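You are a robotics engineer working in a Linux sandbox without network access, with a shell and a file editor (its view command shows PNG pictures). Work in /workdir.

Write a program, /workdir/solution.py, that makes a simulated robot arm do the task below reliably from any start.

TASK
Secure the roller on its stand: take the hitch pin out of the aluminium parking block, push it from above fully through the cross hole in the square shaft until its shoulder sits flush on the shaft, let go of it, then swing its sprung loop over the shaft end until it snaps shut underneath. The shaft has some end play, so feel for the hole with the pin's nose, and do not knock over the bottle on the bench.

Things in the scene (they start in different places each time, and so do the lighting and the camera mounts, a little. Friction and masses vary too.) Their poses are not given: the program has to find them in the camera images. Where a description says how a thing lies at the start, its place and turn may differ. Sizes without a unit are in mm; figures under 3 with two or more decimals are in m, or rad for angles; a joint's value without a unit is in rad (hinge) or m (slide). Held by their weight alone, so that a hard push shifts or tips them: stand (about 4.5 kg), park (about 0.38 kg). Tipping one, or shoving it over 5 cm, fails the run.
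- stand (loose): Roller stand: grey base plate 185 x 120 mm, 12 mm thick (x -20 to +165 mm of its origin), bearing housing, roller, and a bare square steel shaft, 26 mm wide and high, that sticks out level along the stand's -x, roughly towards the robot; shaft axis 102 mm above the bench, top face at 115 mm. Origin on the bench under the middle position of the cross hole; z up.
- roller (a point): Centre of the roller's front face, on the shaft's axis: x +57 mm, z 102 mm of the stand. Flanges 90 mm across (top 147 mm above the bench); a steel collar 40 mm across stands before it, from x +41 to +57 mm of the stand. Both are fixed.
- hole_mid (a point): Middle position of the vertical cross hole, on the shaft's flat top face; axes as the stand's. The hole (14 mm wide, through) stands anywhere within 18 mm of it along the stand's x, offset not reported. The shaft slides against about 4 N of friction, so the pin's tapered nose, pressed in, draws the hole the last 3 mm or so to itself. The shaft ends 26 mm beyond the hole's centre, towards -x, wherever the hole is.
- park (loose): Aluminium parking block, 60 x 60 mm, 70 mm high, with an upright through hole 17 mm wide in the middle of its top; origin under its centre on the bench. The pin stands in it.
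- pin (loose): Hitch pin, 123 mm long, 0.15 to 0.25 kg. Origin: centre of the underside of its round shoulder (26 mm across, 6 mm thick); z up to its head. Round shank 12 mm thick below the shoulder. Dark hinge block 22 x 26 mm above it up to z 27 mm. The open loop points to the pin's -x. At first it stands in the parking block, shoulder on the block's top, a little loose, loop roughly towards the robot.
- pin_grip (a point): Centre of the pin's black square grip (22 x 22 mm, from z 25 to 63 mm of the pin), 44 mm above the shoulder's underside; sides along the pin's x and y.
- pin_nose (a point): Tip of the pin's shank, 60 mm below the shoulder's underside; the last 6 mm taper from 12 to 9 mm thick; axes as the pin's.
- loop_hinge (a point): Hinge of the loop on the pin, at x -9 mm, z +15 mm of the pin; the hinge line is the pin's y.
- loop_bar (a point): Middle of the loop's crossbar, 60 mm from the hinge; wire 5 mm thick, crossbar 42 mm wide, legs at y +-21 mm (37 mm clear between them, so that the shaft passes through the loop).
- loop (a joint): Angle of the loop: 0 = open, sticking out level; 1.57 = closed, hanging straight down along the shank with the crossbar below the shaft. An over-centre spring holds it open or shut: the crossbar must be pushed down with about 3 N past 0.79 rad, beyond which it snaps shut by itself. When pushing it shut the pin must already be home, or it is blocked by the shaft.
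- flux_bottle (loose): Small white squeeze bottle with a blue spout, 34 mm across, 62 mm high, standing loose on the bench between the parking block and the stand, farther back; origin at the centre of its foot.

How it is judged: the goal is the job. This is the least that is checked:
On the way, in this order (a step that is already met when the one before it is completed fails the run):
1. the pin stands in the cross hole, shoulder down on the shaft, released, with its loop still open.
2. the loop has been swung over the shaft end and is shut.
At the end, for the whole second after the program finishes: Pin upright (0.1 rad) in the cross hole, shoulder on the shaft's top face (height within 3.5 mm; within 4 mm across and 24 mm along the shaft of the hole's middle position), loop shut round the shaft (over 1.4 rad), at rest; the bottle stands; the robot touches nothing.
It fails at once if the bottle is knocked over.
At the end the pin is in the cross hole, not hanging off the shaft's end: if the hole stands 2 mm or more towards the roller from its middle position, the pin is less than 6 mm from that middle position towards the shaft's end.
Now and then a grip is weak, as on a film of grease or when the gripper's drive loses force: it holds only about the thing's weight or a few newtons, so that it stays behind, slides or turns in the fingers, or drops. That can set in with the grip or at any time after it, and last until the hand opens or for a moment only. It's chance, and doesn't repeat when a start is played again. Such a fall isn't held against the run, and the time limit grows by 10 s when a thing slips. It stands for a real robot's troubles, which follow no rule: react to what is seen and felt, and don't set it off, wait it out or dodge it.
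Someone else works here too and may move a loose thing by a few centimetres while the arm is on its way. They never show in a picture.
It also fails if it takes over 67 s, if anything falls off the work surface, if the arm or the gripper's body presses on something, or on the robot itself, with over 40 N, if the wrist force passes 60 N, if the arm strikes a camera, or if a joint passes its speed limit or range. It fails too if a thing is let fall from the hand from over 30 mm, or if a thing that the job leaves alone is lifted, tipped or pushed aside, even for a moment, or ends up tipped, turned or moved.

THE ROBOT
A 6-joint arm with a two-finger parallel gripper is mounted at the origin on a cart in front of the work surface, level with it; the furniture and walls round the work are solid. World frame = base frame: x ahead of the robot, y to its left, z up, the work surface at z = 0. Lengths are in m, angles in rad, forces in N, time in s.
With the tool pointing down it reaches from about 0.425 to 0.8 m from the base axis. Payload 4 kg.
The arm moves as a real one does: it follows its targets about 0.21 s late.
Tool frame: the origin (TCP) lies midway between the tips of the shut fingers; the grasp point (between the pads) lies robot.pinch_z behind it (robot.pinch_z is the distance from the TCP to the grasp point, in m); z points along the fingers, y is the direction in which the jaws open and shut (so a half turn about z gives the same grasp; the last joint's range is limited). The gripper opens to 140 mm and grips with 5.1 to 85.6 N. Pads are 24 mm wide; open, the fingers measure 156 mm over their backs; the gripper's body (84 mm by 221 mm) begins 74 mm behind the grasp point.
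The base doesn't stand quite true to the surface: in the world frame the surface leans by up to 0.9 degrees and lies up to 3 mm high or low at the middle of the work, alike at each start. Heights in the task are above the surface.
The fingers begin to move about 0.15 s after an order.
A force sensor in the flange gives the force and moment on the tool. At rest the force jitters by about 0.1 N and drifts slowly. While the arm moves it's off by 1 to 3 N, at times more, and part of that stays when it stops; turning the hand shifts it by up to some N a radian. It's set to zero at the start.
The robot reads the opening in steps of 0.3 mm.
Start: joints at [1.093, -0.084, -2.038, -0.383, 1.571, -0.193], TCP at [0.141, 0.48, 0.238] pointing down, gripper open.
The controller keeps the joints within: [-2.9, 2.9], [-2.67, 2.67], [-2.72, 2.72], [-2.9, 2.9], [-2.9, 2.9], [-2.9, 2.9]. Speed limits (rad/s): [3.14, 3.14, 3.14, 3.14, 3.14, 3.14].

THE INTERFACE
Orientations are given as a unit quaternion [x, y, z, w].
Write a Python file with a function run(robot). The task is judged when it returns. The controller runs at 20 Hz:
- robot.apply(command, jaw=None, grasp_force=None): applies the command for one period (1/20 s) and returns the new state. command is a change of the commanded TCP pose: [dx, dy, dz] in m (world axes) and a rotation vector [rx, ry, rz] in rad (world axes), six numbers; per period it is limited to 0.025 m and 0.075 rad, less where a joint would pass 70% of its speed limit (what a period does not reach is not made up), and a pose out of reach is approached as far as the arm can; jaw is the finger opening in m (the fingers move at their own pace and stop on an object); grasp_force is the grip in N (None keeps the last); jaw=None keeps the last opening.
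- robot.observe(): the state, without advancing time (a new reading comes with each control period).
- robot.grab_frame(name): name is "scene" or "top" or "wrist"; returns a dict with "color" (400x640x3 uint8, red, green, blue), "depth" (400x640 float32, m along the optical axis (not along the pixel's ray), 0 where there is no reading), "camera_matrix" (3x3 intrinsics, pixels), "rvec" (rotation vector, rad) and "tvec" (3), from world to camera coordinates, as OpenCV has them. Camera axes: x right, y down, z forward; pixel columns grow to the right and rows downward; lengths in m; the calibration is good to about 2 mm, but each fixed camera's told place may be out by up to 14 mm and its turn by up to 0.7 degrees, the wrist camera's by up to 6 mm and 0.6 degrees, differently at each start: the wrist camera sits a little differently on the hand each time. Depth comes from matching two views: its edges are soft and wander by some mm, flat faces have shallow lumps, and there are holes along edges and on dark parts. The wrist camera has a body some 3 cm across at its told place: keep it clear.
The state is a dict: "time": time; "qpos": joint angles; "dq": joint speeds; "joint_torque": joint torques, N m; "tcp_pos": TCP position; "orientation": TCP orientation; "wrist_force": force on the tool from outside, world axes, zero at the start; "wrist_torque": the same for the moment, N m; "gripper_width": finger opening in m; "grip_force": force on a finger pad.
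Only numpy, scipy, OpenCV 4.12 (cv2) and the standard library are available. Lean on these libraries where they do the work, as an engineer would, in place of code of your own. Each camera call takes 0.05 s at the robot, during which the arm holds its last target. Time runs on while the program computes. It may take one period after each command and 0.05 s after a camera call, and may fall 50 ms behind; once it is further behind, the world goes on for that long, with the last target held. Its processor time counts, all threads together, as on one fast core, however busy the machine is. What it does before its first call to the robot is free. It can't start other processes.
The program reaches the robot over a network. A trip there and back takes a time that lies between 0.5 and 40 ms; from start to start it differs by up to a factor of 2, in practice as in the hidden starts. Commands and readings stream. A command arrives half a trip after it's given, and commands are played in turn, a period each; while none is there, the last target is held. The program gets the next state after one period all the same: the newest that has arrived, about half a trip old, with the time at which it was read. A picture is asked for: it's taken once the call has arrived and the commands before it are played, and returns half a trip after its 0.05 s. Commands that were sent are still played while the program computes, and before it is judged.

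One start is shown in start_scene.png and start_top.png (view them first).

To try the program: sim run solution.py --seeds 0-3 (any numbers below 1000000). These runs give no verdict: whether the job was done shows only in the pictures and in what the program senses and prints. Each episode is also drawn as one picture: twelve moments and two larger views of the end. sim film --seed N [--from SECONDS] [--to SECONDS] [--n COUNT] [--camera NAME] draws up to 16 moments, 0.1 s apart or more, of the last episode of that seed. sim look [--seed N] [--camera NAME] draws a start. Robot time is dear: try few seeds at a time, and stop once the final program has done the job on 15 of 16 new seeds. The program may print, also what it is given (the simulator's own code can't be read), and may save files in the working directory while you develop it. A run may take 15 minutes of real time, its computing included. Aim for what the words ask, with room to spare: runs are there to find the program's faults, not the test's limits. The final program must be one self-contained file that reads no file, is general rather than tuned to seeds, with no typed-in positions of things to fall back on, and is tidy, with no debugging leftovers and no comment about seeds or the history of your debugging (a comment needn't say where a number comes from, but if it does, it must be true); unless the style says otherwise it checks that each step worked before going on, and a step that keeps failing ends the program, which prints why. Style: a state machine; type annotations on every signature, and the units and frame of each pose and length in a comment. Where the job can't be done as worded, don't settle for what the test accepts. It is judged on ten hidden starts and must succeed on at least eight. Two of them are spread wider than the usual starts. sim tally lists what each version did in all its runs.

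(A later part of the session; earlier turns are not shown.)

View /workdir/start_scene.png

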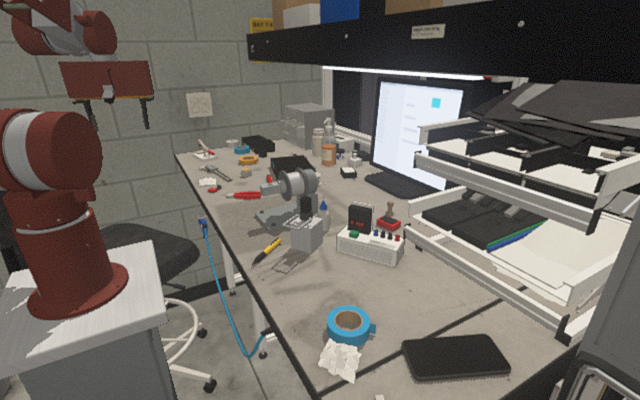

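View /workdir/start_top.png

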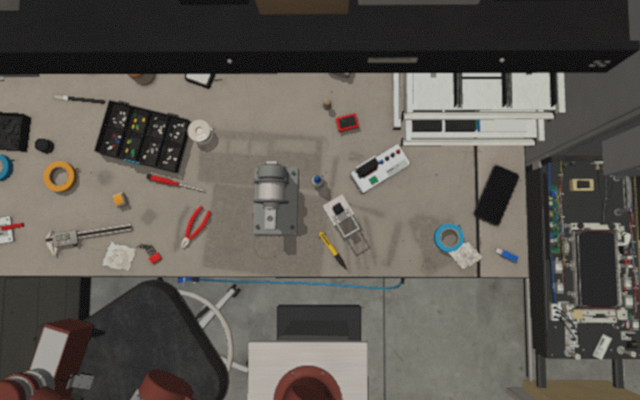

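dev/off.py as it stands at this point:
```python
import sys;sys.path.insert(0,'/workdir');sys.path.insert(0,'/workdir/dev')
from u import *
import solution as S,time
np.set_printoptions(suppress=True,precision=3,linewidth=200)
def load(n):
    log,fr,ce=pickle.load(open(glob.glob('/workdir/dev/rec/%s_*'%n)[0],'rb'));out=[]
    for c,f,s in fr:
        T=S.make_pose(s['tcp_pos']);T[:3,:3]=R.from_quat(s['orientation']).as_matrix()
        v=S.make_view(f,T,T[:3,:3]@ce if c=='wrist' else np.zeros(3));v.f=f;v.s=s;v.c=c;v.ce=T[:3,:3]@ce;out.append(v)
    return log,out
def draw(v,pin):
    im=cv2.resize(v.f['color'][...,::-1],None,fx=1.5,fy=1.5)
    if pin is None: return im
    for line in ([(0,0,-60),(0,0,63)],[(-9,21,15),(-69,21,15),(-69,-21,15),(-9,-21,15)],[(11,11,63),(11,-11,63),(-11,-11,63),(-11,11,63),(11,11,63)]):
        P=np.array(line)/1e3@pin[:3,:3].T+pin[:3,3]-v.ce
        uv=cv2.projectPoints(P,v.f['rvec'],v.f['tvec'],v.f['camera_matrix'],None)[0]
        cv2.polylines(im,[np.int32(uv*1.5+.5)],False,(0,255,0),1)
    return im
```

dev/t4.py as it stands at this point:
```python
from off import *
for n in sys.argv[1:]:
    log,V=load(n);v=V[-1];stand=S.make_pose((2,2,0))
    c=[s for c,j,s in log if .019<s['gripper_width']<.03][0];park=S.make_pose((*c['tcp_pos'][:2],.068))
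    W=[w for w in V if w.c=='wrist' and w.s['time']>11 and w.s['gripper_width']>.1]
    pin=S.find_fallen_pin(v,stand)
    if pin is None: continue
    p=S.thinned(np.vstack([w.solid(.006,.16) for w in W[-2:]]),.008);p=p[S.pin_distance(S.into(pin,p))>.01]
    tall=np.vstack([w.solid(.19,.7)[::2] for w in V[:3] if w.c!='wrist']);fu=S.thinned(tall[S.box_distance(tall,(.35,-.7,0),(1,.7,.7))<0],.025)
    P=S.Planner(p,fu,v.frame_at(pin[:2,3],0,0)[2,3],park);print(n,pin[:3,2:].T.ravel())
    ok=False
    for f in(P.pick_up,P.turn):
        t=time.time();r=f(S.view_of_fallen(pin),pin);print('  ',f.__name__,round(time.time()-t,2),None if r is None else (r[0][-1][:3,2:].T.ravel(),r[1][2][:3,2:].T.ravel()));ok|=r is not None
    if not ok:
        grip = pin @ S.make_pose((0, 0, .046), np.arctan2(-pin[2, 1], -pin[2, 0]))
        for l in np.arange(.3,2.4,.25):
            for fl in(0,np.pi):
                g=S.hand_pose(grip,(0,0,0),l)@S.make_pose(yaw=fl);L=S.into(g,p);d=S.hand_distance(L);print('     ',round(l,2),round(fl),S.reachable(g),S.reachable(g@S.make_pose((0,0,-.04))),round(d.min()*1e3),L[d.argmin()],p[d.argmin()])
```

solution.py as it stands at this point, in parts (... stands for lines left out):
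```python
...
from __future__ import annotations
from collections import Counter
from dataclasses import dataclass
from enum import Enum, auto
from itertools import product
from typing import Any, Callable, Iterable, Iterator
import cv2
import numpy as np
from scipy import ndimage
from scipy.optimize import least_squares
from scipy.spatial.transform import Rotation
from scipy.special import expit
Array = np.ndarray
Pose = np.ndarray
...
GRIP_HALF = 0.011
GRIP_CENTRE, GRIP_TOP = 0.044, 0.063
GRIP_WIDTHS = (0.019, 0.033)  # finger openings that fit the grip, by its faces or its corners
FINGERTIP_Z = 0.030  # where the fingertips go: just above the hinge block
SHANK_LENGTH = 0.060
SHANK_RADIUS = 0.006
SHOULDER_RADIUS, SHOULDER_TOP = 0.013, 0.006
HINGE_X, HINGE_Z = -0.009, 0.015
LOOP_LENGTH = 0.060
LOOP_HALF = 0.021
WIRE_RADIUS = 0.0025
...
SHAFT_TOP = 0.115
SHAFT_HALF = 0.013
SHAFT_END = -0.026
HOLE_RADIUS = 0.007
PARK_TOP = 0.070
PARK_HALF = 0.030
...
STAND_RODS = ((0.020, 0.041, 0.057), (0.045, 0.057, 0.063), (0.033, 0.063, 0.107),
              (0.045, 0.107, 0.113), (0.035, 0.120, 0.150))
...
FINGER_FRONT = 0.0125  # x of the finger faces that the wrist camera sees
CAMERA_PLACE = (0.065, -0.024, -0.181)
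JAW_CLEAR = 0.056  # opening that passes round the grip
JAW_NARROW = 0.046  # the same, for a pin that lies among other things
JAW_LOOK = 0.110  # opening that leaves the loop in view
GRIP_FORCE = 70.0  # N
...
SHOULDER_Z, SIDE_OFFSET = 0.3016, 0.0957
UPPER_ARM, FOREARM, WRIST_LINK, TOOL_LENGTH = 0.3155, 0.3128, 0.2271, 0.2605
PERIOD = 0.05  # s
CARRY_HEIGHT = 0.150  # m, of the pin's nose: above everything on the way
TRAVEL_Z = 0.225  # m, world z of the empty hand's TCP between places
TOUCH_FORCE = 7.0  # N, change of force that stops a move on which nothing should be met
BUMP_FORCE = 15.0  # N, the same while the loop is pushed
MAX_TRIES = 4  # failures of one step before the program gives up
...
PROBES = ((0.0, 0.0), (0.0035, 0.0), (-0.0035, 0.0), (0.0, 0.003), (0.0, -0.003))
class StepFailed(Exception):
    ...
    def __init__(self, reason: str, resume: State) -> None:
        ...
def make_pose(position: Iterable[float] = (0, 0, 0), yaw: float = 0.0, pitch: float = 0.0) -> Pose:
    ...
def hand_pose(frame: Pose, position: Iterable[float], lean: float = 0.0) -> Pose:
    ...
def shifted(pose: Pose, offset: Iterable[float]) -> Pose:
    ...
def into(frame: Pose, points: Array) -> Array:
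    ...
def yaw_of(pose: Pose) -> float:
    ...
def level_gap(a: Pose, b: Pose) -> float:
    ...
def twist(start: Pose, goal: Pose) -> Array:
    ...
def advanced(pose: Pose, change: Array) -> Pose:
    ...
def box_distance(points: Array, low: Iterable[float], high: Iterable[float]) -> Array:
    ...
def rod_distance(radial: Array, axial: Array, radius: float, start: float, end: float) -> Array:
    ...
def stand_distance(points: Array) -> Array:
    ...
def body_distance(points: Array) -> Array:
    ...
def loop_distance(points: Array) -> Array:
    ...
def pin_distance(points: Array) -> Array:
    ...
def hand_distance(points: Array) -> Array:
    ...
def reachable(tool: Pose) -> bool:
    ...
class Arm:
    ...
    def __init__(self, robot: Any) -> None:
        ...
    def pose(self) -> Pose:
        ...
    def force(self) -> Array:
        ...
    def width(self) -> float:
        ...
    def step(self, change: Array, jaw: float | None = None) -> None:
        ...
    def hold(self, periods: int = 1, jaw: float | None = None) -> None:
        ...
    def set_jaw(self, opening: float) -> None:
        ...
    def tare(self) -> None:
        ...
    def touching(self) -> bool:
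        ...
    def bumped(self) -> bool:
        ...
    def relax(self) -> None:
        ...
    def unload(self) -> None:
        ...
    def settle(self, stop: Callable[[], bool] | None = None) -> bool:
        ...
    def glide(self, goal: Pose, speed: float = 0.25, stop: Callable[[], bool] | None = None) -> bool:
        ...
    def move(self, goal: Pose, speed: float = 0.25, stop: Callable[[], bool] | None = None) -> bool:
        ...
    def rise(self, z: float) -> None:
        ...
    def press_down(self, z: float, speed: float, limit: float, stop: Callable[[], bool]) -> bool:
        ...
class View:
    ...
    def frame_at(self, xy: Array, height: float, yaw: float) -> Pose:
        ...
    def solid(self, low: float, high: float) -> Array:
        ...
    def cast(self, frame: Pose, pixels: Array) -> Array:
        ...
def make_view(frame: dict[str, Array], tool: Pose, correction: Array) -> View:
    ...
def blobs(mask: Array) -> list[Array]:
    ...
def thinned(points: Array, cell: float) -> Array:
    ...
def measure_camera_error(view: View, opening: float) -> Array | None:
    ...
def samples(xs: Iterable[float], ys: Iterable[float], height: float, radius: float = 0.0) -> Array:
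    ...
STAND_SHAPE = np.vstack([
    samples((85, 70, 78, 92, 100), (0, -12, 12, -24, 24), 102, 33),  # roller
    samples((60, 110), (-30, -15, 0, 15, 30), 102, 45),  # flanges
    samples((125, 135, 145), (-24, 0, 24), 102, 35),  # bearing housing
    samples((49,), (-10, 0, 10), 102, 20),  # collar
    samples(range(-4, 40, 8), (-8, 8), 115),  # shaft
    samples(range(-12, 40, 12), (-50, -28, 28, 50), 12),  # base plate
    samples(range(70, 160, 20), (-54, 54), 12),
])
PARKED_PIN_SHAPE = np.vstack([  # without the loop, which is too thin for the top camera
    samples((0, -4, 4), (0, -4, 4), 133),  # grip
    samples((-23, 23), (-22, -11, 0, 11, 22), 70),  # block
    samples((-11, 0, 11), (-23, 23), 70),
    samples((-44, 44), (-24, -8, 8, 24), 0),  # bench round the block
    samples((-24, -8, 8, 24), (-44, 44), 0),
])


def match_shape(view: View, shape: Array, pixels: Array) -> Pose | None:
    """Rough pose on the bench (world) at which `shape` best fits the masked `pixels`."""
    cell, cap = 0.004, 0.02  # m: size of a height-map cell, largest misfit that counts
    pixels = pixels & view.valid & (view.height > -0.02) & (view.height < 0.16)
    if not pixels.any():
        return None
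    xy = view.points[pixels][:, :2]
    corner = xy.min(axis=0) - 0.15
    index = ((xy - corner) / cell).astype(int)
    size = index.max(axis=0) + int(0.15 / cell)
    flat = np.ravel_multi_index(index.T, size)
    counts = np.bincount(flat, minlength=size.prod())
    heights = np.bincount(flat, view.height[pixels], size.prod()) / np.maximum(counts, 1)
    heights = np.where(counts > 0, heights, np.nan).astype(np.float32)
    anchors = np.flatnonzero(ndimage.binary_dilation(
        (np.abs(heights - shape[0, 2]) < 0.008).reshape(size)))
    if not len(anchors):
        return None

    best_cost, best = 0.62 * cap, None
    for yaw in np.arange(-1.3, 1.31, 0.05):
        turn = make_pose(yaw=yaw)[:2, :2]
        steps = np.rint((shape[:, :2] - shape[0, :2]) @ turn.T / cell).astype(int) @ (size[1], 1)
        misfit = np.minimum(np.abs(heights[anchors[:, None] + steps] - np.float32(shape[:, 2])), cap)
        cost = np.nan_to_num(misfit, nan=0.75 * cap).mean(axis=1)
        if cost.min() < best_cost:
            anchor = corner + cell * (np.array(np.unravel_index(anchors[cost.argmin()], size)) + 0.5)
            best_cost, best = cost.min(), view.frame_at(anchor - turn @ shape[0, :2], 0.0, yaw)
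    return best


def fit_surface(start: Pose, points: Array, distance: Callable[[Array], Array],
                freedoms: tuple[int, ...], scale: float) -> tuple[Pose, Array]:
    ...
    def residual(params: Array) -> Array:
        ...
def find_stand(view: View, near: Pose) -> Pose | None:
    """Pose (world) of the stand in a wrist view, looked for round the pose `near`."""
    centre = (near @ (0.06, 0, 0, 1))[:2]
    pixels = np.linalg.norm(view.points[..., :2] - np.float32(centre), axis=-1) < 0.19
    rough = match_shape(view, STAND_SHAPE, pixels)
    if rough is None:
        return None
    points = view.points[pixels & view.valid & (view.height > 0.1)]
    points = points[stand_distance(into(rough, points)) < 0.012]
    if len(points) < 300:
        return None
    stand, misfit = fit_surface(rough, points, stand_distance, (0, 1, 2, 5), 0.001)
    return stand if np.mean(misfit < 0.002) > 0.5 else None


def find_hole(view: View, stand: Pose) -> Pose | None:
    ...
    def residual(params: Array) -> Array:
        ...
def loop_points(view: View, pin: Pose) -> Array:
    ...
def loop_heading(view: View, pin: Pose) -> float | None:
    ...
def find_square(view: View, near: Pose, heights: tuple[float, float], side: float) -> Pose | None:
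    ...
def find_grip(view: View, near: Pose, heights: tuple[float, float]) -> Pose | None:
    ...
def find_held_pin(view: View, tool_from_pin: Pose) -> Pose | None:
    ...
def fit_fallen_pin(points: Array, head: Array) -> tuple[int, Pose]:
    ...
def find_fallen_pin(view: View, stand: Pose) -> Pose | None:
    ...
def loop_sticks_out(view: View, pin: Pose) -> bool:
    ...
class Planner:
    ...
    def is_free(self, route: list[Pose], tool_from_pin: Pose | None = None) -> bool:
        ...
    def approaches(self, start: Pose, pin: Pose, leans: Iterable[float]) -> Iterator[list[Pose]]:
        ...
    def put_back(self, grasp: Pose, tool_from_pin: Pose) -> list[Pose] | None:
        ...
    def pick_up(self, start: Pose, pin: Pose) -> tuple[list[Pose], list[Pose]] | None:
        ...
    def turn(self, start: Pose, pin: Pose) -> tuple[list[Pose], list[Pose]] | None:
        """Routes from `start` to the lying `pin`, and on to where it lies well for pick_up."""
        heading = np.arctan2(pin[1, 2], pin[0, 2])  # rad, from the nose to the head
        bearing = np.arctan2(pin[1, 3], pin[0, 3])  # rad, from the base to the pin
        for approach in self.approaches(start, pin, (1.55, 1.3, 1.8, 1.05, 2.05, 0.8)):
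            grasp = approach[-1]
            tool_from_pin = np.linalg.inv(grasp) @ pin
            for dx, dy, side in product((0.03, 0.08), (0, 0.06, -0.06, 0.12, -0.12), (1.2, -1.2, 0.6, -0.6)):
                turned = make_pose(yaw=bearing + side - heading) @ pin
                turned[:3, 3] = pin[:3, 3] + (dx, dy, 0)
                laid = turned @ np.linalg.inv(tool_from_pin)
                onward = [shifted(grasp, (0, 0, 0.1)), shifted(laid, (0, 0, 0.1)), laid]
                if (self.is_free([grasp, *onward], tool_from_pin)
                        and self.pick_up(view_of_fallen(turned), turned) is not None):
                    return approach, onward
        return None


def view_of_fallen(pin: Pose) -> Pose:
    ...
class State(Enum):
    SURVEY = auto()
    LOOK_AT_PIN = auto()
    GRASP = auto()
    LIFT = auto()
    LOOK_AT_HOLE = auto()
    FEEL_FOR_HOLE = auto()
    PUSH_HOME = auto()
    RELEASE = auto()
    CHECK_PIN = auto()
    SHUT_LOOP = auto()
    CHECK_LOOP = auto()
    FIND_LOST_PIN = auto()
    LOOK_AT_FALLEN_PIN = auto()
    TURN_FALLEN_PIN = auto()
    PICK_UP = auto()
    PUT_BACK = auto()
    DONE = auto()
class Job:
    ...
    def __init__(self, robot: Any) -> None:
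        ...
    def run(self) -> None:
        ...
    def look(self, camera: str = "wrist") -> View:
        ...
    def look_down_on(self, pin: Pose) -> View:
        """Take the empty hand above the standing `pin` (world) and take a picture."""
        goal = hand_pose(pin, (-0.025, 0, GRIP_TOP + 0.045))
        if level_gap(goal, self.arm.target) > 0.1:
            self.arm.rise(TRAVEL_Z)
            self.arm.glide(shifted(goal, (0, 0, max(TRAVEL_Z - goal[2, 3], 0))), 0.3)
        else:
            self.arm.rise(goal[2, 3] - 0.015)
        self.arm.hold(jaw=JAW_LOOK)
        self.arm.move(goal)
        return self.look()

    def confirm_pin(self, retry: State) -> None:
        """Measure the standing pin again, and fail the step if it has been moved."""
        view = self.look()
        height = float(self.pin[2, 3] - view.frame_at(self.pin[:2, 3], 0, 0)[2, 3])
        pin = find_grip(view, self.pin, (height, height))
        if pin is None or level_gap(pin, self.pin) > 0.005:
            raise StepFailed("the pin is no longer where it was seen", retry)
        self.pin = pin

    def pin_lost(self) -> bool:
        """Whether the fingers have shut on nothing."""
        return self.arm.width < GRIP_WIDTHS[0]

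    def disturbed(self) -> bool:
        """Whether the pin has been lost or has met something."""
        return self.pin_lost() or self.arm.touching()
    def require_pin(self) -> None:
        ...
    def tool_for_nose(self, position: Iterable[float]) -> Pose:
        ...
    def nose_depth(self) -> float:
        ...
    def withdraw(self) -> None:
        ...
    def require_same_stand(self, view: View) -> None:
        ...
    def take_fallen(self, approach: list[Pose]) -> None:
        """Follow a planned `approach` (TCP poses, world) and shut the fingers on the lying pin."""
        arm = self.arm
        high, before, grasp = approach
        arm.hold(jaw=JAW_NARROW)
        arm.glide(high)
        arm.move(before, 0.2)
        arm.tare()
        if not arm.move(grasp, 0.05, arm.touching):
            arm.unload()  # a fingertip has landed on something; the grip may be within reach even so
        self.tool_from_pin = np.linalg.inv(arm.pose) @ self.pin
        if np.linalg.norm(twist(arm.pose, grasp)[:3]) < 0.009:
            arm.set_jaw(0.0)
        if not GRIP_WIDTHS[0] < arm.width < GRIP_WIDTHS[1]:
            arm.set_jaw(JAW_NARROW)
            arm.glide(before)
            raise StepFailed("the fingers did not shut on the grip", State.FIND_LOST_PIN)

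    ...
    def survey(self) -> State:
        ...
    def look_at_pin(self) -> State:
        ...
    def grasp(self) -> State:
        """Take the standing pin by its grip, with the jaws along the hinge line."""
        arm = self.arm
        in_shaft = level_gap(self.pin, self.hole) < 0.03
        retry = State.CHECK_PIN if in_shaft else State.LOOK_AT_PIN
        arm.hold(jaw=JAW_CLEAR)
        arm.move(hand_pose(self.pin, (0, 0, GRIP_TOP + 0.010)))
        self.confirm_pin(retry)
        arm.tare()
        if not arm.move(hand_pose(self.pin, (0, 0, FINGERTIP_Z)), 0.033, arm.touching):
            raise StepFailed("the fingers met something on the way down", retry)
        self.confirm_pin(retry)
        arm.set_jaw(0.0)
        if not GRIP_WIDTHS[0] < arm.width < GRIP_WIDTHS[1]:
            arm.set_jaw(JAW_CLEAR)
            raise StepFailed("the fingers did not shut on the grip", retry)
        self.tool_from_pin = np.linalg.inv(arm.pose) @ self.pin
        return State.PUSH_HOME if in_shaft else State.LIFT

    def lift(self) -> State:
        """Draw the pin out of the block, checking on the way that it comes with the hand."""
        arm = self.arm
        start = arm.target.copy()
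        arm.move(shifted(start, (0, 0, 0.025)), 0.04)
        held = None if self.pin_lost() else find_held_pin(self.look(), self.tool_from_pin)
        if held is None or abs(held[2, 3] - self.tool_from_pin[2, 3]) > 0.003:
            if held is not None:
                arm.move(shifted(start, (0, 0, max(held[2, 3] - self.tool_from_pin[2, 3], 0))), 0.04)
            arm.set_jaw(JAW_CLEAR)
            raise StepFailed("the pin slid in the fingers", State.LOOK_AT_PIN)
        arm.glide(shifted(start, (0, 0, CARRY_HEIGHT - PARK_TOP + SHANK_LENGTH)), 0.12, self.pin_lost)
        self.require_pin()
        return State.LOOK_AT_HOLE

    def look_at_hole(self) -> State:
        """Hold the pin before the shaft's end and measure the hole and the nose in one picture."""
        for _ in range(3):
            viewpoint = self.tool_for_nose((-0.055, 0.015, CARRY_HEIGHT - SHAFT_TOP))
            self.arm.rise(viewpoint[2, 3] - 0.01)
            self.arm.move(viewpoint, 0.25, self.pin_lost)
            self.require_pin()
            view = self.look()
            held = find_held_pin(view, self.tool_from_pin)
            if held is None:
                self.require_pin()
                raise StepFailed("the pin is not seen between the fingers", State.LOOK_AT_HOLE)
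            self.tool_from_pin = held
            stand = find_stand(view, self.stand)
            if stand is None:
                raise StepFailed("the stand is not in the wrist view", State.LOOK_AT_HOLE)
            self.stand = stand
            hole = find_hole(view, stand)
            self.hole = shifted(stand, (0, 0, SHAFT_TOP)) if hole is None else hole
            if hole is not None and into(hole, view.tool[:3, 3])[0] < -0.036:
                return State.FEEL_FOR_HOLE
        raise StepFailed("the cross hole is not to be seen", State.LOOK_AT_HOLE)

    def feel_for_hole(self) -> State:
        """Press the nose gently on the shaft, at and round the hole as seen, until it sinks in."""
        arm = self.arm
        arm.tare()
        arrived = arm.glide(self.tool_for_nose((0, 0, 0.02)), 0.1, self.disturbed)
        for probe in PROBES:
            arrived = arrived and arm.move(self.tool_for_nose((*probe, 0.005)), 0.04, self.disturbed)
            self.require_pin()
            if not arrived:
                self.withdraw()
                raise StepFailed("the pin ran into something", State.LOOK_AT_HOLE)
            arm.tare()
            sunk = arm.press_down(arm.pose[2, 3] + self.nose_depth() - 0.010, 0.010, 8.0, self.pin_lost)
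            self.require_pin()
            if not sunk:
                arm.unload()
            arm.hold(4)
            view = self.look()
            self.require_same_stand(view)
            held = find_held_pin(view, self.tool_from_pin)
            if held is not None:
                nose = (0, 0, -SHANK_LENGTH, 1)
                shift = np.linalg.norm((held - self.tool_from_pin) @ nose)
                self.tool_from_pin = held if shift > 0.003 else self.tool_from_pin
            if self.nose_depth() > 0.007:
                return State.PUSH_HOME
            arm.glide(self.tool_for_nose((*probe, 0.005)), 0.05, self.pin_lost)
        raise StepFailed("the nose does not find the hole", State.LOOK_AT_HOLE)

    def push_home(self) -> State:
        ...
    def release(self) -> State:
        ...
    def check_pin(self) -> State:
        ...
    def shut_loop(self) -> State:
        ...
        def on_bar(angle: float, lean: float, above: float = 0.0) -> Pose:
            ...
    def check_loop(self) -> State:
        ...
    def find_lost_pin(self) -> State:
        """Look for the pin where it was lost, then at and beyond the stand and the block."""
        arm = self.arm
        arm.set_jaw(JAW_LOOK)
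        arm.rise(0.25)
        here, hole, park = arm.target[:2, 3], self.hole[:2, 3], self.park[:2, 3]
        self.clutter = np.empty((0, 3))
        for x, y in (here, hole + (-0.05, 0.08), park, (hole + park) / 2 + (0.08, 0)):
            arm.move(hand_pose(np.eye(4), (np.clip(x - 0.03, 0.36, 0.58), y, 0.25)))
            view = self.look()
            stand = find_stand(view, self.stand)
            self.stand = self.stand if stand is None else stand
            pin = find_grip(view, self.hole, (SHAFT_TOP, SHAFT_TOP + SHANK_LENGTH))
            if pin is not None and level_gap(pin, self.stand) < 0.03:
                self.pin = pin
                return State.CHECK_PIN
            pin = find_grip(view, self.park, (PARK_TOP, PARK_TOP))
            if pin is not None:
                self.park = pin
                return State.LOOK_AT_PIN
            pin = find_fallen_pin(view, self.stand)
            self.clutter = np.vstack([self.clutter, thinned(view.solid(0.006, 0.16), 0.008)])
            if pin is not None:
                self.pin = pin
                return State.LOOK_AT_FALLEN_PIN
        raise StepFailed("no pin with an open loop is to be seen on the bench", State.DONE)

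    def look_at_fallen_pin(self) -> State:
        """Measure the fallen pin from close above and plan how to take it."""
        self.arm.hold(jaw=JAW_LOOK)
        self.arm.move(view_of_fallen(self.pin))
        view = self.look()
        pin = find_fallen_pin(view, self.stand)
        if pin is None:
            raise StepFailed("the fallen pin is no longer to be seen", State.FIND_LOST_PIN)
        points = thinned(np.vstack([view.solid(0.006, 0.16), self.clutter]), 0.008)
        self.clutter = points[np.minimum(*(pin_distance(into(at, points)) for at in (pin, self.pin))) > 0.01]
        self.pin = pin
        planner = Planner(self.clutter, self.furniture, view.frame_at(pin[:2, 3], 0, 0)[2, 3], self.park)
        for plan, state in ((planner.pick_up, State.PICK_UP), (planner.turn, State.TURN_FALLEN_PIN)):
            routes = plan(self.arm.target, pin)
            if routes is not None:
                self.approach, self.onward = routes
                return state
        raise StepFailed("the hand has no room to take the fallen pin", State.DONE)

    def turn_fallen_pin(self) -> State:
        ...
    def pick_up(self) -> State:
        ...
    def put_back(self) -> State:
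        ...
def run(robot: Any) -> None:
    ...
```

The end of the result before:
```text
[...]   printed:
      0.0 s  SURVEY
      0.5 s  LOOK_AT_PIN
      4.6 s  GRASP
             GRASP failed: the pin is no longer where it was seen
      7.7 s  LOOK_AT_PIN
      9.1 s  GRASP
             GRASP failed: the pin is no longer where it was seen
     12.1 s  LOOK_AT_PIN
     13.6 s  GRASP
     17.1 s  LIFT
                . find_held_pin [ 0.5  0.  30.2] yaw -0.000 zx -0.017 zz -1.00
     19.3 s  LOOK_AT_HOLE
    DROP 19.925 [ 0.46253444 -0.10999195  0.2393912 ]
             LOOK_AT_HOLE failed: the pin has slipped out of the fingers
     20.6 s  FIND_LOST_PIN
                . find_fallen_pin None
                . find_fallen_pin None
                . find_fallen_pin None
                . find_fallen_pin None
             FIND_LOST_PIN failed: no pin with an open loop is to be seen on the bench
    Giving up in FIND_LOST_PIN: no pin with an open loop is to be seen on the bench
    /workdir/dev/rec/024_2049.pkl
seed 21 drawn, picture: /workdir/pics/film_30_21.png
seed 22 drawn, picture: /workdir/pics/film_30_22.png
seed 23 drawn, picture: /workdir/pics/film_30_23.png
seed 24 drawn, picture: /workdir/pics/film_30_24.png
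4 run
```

```bash
cd /workdir; grep -A22 'seed 24: ran' dev/out.txt | grep 'find_grip\|GRASP'; cat > dev/t6.py <<'E'
from off import *
log,V=load('024');ims=[]
W=[v for v in V if .05<v.s['gripper_width']<.06][:4]
for v in W:
    h=cm(v.height,.1,.16);h[~v.valid]=0
    ims.append(np.vstack([cv2.resize(x[170:295,300:460],None,fx=3,fy=3,interpolation=0) for x in(v.f['color'][...,::-1],h)]))
top=np.hstack(ims);rows=[top]
for n in('024','025'):
    log,V=load(n);rows.append(np.hstack([v.f['color'][:300,:,::-1] for v in V[-4:-1]]))
log,V=load('023');rows.append(np.hstack([v.f['color'][:300,:,::-1] for v in V[-3:]]))
cv2.imwrite('/workdir/dev/a.png',np.vstack(rows))
E
python3 dev/t6.py; python3 dev/t4.py 023
```

View /workdir/dev/a.png

```text
                . find_grip [ 477.4 -194.7   69.5] yaw 0.000 zx 0.000 zz 1.00
      4.6 s  GRASP
                . find_grip [ 477.  -194.8   69.5] yaw 0.380 zx 0.000 zz 1.00
                . find_grip None
             GRASP failed: the pin is no longer where it was seen
                . find_grip [ 477.4 -194.1   69.7] yaw 0.380 zx 0.000 zz 1.00
      9.1 s  GRASP
                . find_grip [ 477.  -194.8   69.5] yaw 0.380 zx 0.000 zz 1.00
023 [ 0.578  0.815 -0.042  0.494 -0.015  0.015]
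   pick_up 0.15 None
   turn 2.1 None
      0.3 0 False False -28 [-0.     0.083 -0.132] [0.661 0.079 0.047]
      0.3 3 False False -28 [ 0.    -0.083 -0.132] [0.661 0.079 0.047]
      0.55 0 True True -39 [ 0.003  0.031 -0.126] [0.611 0.095 0.072]
      0.55 3 True True -39 [-0.003 -0.031 -0.126] [0.611 0.095 0.072]
      0.8 0 True True -39 [ 0.    -0.04  -0.131] [0.543 0.123 0.103]
      0.8 3 True True -39 [-0.     0.04  -0.131] [0.543 0.123 0.103]
      1.05 0 True True -19 [ 0.023  0.038 -0.145] [0.608 0.08  0.123]
      1.05 3 True True -19 [-0.023 -0.038 -0.145] [0.608 0.08  0.123]
      1.3 0 True True 6 [-0.001  0.114 -0.079] [ 0.627 -0.024  0.089]
      1.3 3 True True 6 [ 0.001 -0.114 -0.079] [ 0.627 -0.024  0.089]
      1.55 0 True True 7 [-0.017 -0.039  0.001] [0.479 0.031 0.013]
      1.55 3 True True 7 [0.017 0.039 0.001] [0.479 0.031 0.013]
      1.8 0 True True 5 [-0.016 -0.037  0.002] [0.481 0.031 0.008]
      1.8 3 True True 5 [0.016 0.037 0.002] [0.481 0.031 0.008]
      2.05 0 True True 5 [-0.017 -0.036  0.   ] [0.482 0.031 0.005]
      2.05 3 True True 5 [0.017 0.036 0.   ] [0.482 0.031 0.005]
      2.3 0 True True 5 [-0.015 -0.037 -0.006] [0.481 0.031 0.008]
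      2.3 3 True True 5 [ 0.015  0.037 -0.006] [0.481 0.031 0.008]
```

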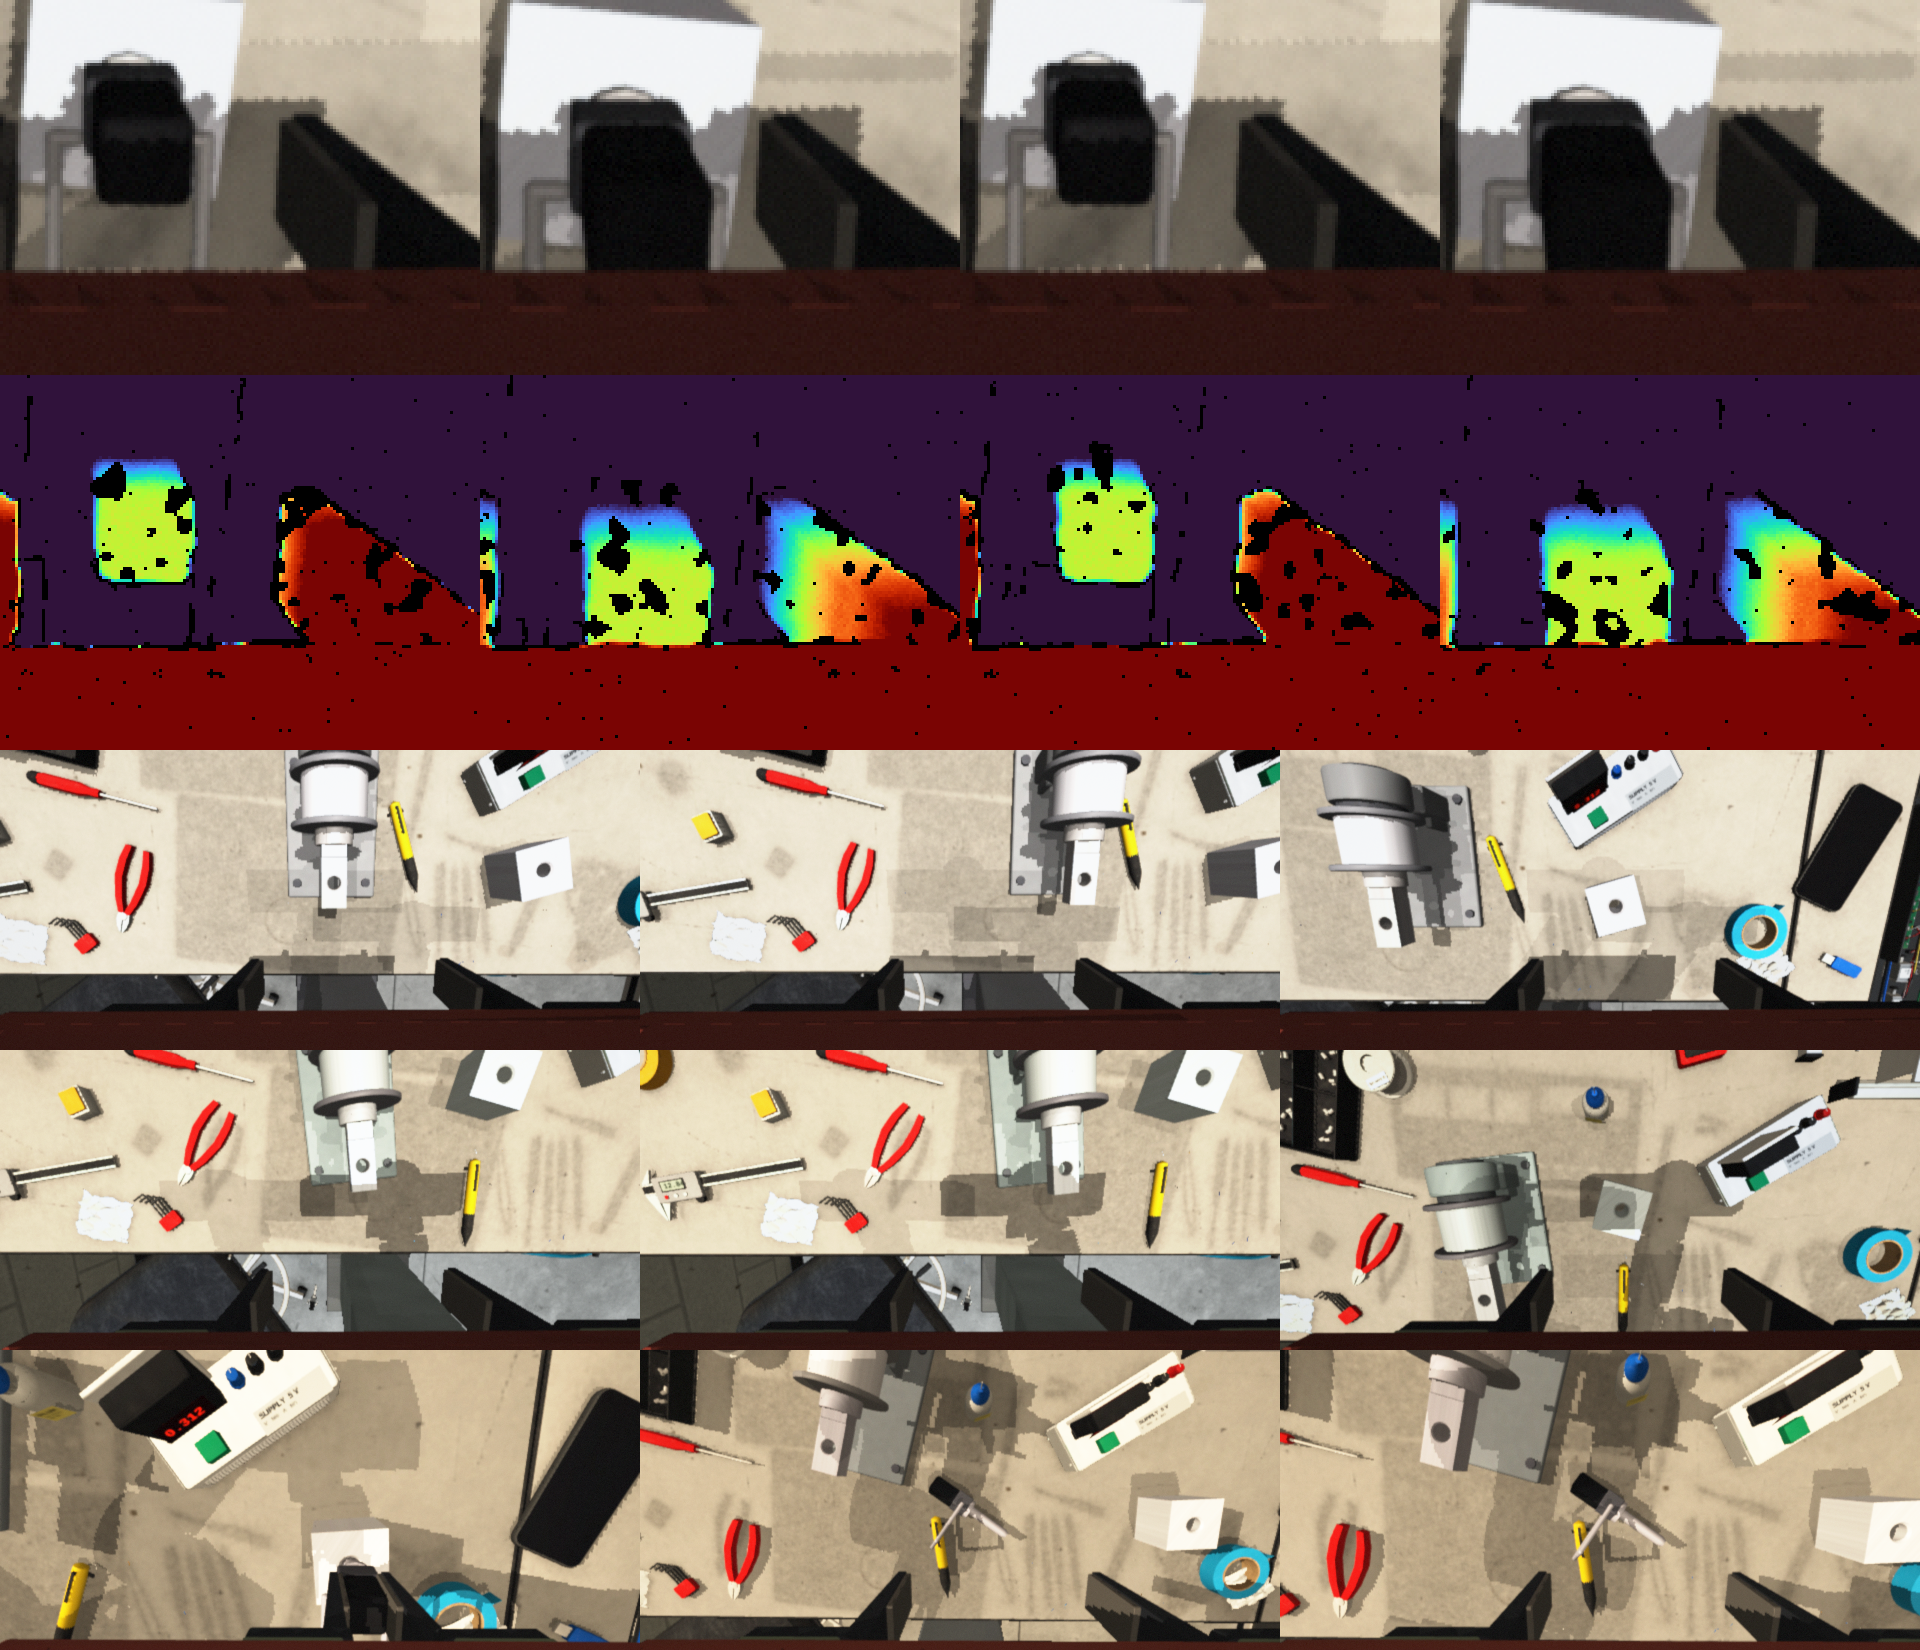

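```bash
cd /workdir; python3 - <<'E'
s=open('solution.py').read()
def rep(a,b):
    global s
    assert s.count(a)==1,(s.count(a),a)
    s=s.replace(a,b)
def between(a,b,new):
    global s
    i=s.index(a);j=s.index(b,i);s=s[:i]+new+s[j:]
between("    def confirm_pin","    def pin_lost",'''    def clear_of_furniture(self, goal: Pose) -> Pose:
        """The TCP pose `goal` (world), drawn back towards the robot if the hand needs more room."""
        for back in np.arange(0, 0.1, 0.01):  # m
            pose = shifted(goal, (-back, 0, 0))
            if hand_distance(into(pose, self.furniture)).min(initial=np.inf) > 0.025:
                break
        return pose

    def pin_shift(self, tool_from_pin: Pose) -> float:
        """How far the nose of `tool_from_pin` is from where the nose was taken to be (m)."""
        return float(np.linalg.norm((tool_from_pin - self.tool_from_pin) @ (0, 0, -SHANK_LENGTH, 1)))

''')
between("        self.confirm_pin(retry)\n        arm.tare()","        arm.set_jaw(0.0)\n        if not GRIP",'''        view = self.look()
        height = float(self.pin[2, 3] - view.frame_at(self.pin[:2, 3], 0, 0)[2, 3])
        pin = find_grip(view, self.pin, (height, height))
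        if pin is None or level_gap(pin, self.pin) > 0.005:
            raise StepFailed("the pin is no longer where it was seen", retry)
        goal = hand_pose(pin, (0, 0, FINGERTIP_Z))
        self.tool_from_pin = np.linalg.inv(goal) @ pin
        arm.tare()
        if not arm.move(goal, 0.033, arm.touching):
            raise StepFailed("the fingers met something on the way down", retry)
        seen = find_held_pin(self.look(), self.tool_from_pin)
        if seen is None or self.pin_shift(seen) > 0.008:
            raise StepFailed("the pin does not stand between the fingers", retry)
''')
rep("        self.tool_from_pin = np.linalg.inv(arm.pose) @ self.pin\n        return State.PUSH","        return State.PUSH")
between("        held = None if self.pin_lost()","        self.require_pin()\n        return State.LOOK_AT_HOLE",'''        self.require_pin()
        held = find_held_pin(self.look(), self.tool_from_pin)
        slide = 0.0 if held is None else max(held[2, 3] - self.tool_from_pin[2, 3], 0.0)  # m
        if held is None or slide > 0.003:
            arm.move(shifted(start, (0, 0, slide)), 0.04, arm.bumped)
            arm.set_jaw(JAW_CLEAR)
            raise StepFailed("the pin has slid in the fingers", State.LOOK_AT_PIN)
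        high = shifted(start, (0, 0, CARRY_HEIGHT - PARK_TOP + SHANK_LENGTH))
        clear = self.clear_of_furniture(high)
        if level_gap(clear, high) > 0:
            arm.glide(shifted(high, (0, 0, -0.045)), 0.12, self.pin_lost)
        arm.glide(clear, 0.12, self.pin_lost)
''')
between("            if held is not None:\n                nose =","            if self.nose_depth() > 0.007",'''            if held is not None and self.pin_shift(held) > 0.003:
                self.tool_from_pin = held
''')
rep("self.arm.glide(shifted(goal, (0, 0, max(TRAVEL_Z - goal[2, 3], 0))), 0.3)","above = shifted(goal, (0, 0, max(TRAVEL_Z - goal[2, 3], 0)))\n            self.arm.glide(self.clear_of_furniture(above), 0.3)")
rep("        self.arm.move(goal)\n        return self.look()","        self.arm.move(self.clear_of_furniture(goal))\n        return self.look()")
rep("arm.move(hand_pose(np.eye(4), (np.clip(x - 0.03, 0.36, 0.58), y, 0.25)))","arm.move(self.clear_of_furniture(hand_pose(np.eye(4), (max(x - 0.03, 0.36), y, 0.25))))")
rep("        arm.rise(0.25)\n","        arm.rise(TRAVEL_Z)\n")
rep("self.arm.move(view_of_fallen(self.pin))","self.arm.move(self.clear_of_furniture(view_of_fallen(self.pin)))")
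rep('''            for dx, dy, side in product((0.03, 0.08), (0, 0.06, -0.06, 0.12, -0.12), (1.2, -1.2, 0.6, -0.6)):
''','''            xs = (pin[0, 3] + 0.03, pin[0, 3] + 0.08, self.park[0, 3])  # m, away from the bench's edge
            for x, dy, side in product(xs, (0, 0.06, -0.06, 0.12, -0.12), (1.2, -1.2, 0.6, -0.6, 1.8, -1.8)):
''')
rep("pin[:3, 3] + (dx, dy, 0)","(x, pin[1, 3] + dy, pin[2, 3])")
rep("        self.tool_from_pin = np.linalg.inv(arm.pose) @ self.pin\n        if np","        self.tool_from_pin = np.linalg.inv(arm.pose) @ self.pin\n        self.tool_from_pin[1, 3] = np.linalg.inv(grasp)[1] @ self.pin[:, 3]\n        if np") if False else None
open('solution.py','w').write(s)
E
python3 dev/t4.py 023 019 | grep -v '^      '
cat > dev/t7.py <<'E'
from off import *
import inspect
src=inspect.getsource(S.match_shape).replace("    return best\n","    return best,best_cost/cap\n").replace("0.62 * cap","cap");ns=dict(S.__dict__);exec(src,ns);ms=ns['match_shape']
E_=[]
for p in sorted(glob.glob('/workdir/dev/rec/*')):
    n=p.split('/')[-1][:3];log,fr,ce=pickle.load(open(p,'rb'))
    v=S.make_view([f for c,f,s in fr if c=='top'][0],np.eye(4),np.zeros(3))
    ws=(np.linalg.norm(v.points[...,:2],axis=-1)<.9)&(v.points[...,0]>.25);o=[]
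    for sh in(S.STAND_SHAPE,S.PARKED_PIN_SHAPE):
        a,c=ms(v,sh,ws);ctr=(a@[*sh[0,:2],0,1])[:2];b,c2=ms(v,sh,ws&(np.linalg.norm(v.points[...,:2]-ctr,axis=-1)>.05));o+=[a[:2,3],round(float(c),2),round(float(c2),2)]
    sc=[f for c,f,s in fr if c=='scene'];d=None
    if sc:
        w=S.make_view(sc[0],np.eye(4),np.zeros(3));tall=np.vstack([x.solid(.19,.7)[::2] for x in(v,w)]);fu=S.thinned(tall[S.box_distance(tall,(.35,-.7,0),(1,.7,.7))<0],.025)
        q=fu[(abs(fu[:,1])<.2)&(fu[:,2]>.38)];d=(q[:,0].min().round(3),np.percentile(q[q[:,0]<.77,2],2).round(3),fu[fu[:,0].argmin()])
    print(n,*o,*(d or()))
E
python3 dev/t7.py
```

```text
023 [ 0.578  0.815 -0.042  0.494 -0.015  0.015]
   pick_up 0.17 None
   turn 1.02 (array([-0.036, -0.051, -0.998,  0.52 ,  0.022,  0.007]), array([ 0.012, -0.062, -0.998,  0.515, -0.09 ,  0.007]))
019 [-0.262  0.696  0.668  0.39   0.115  0.039]
   pick_up 0.69 None
   turn 0.22 None
000 [0.601 0.159] 0.37 0.58 [ 0.616 -0.038] 0.24 0.56
001 [0.533 0.232] 0.32 0.56 [ 0.471 -0.171] 0.15 0.57
002 [0.555 0.135] 0.23 0.56 [ 0.512 -0.081] 0.18 0.56
003 [0.562 0.184] 0.37 0.58 [ 0.488 -0.165] 0.18 0.55
004 [0.459 0.199] 0.34 0.58 [ 0.423 -0.202] 0.27 0.55
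005 [0.487 0.158] 0.33 0.56 [ 0.519 -0.31 ] 0.21 0.57
006 [0.433 0.125] 0.32 0.57 [ 0.495 -0.241] 0.24 0.53
007 [0.481 0.19 ] 0.35 0.57 [ 0.487 -0.039] 0.17 0.57
008 [0.433 0.125] 0.32 0.57 [ 0.495 -0.241] 0.24 0.53
009 [0.54  0.132] 0.32 0.58 [ 0.506 -0.234] 0.18 0.55
010 [0.502 0.136] 0.27 0.58 [ 0.498 -0.051] 0.16 0.55
011 [0.438 0.165] 0.29 0.58 [ 0.446 -0.218] 0.16 0.51
012 [0.493 0.143] 0.33 0.58 [ 0.505 -0.054] 0.26 0.54
013 [0.557 0.184] 0.37 0.58 [ 0.523 -0.037] 0.19 0.56
014 [0.407 0.241] 0.36 0.57 [ 0.408 -0.156] 0.17 0.55
015 [0.474 0.175] 0.28 0.57 [ 0.598 -0.028] 0.23 0.55
016 [0.435 0.05 ] 0.24 0.57 [ 0.432 -0.25 ] 0.22 0.55 0.722 0.422 [ 0.549 -0.659  0.369]
017 [0.551 0.127] 0.35 0.59 [ 0.531 -0.046] 0.19 0.57 0.731 0.423 [ 0.548 -0.676  0.285]
018 [0.428 0.17 ] 0.33 0.56 [ 0.472 -0.239] 0.23 0.56 0.725 0.422 [ 0.549 -0.677  0.433]
019 [0.463 0.128] 0.26 0.59 [ 0.488 -0.196] 0.2 0.56 0.731 0.423 [ 0.55  -0.676  0.313]
020 [0.448 0.114] 0.28 0.59 [ 0.496 -0.239] 0.19 0.55 0.719 0.422 [ 0.546 -0.676  0.275]
021 [0.467 0.241] 0.4 0.57 [ 0.498 -0.172] 0.21 0.57 0.736 0.423 [ 0.556 -0.675  0.273]
022 [0.43  0.054] 0.24 0.57 [ 0.434 -0.255] 0.22 0.53 0.723 0.423 [ 0.548 -0.656  0.373]
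023 [0.548 0.116] 0.31 0.59 [ 0.484 -0.294] 0.23 0.53 0.723 0.424 [ 0.546 -0.675  0.297]
024 [0.482 0.088] 0.22 0.58 [ 0.467 -0.18 ] 0.19 0.58 0.723 0.422 [ 0.547 -0.653  0.387]
025 [0.448 0.16 ] 0.31 0.6 [ 0.541 -0.012] 0.2 0.56 0.724 0.419 [ 0.547 -0.663  0.275]
026 [0.452 0.048] 0.25 0.57 [ 0.501 -0.161] 0.14 0.54 0.723 0.448 [ 0.549 -0.672  0.319]
```

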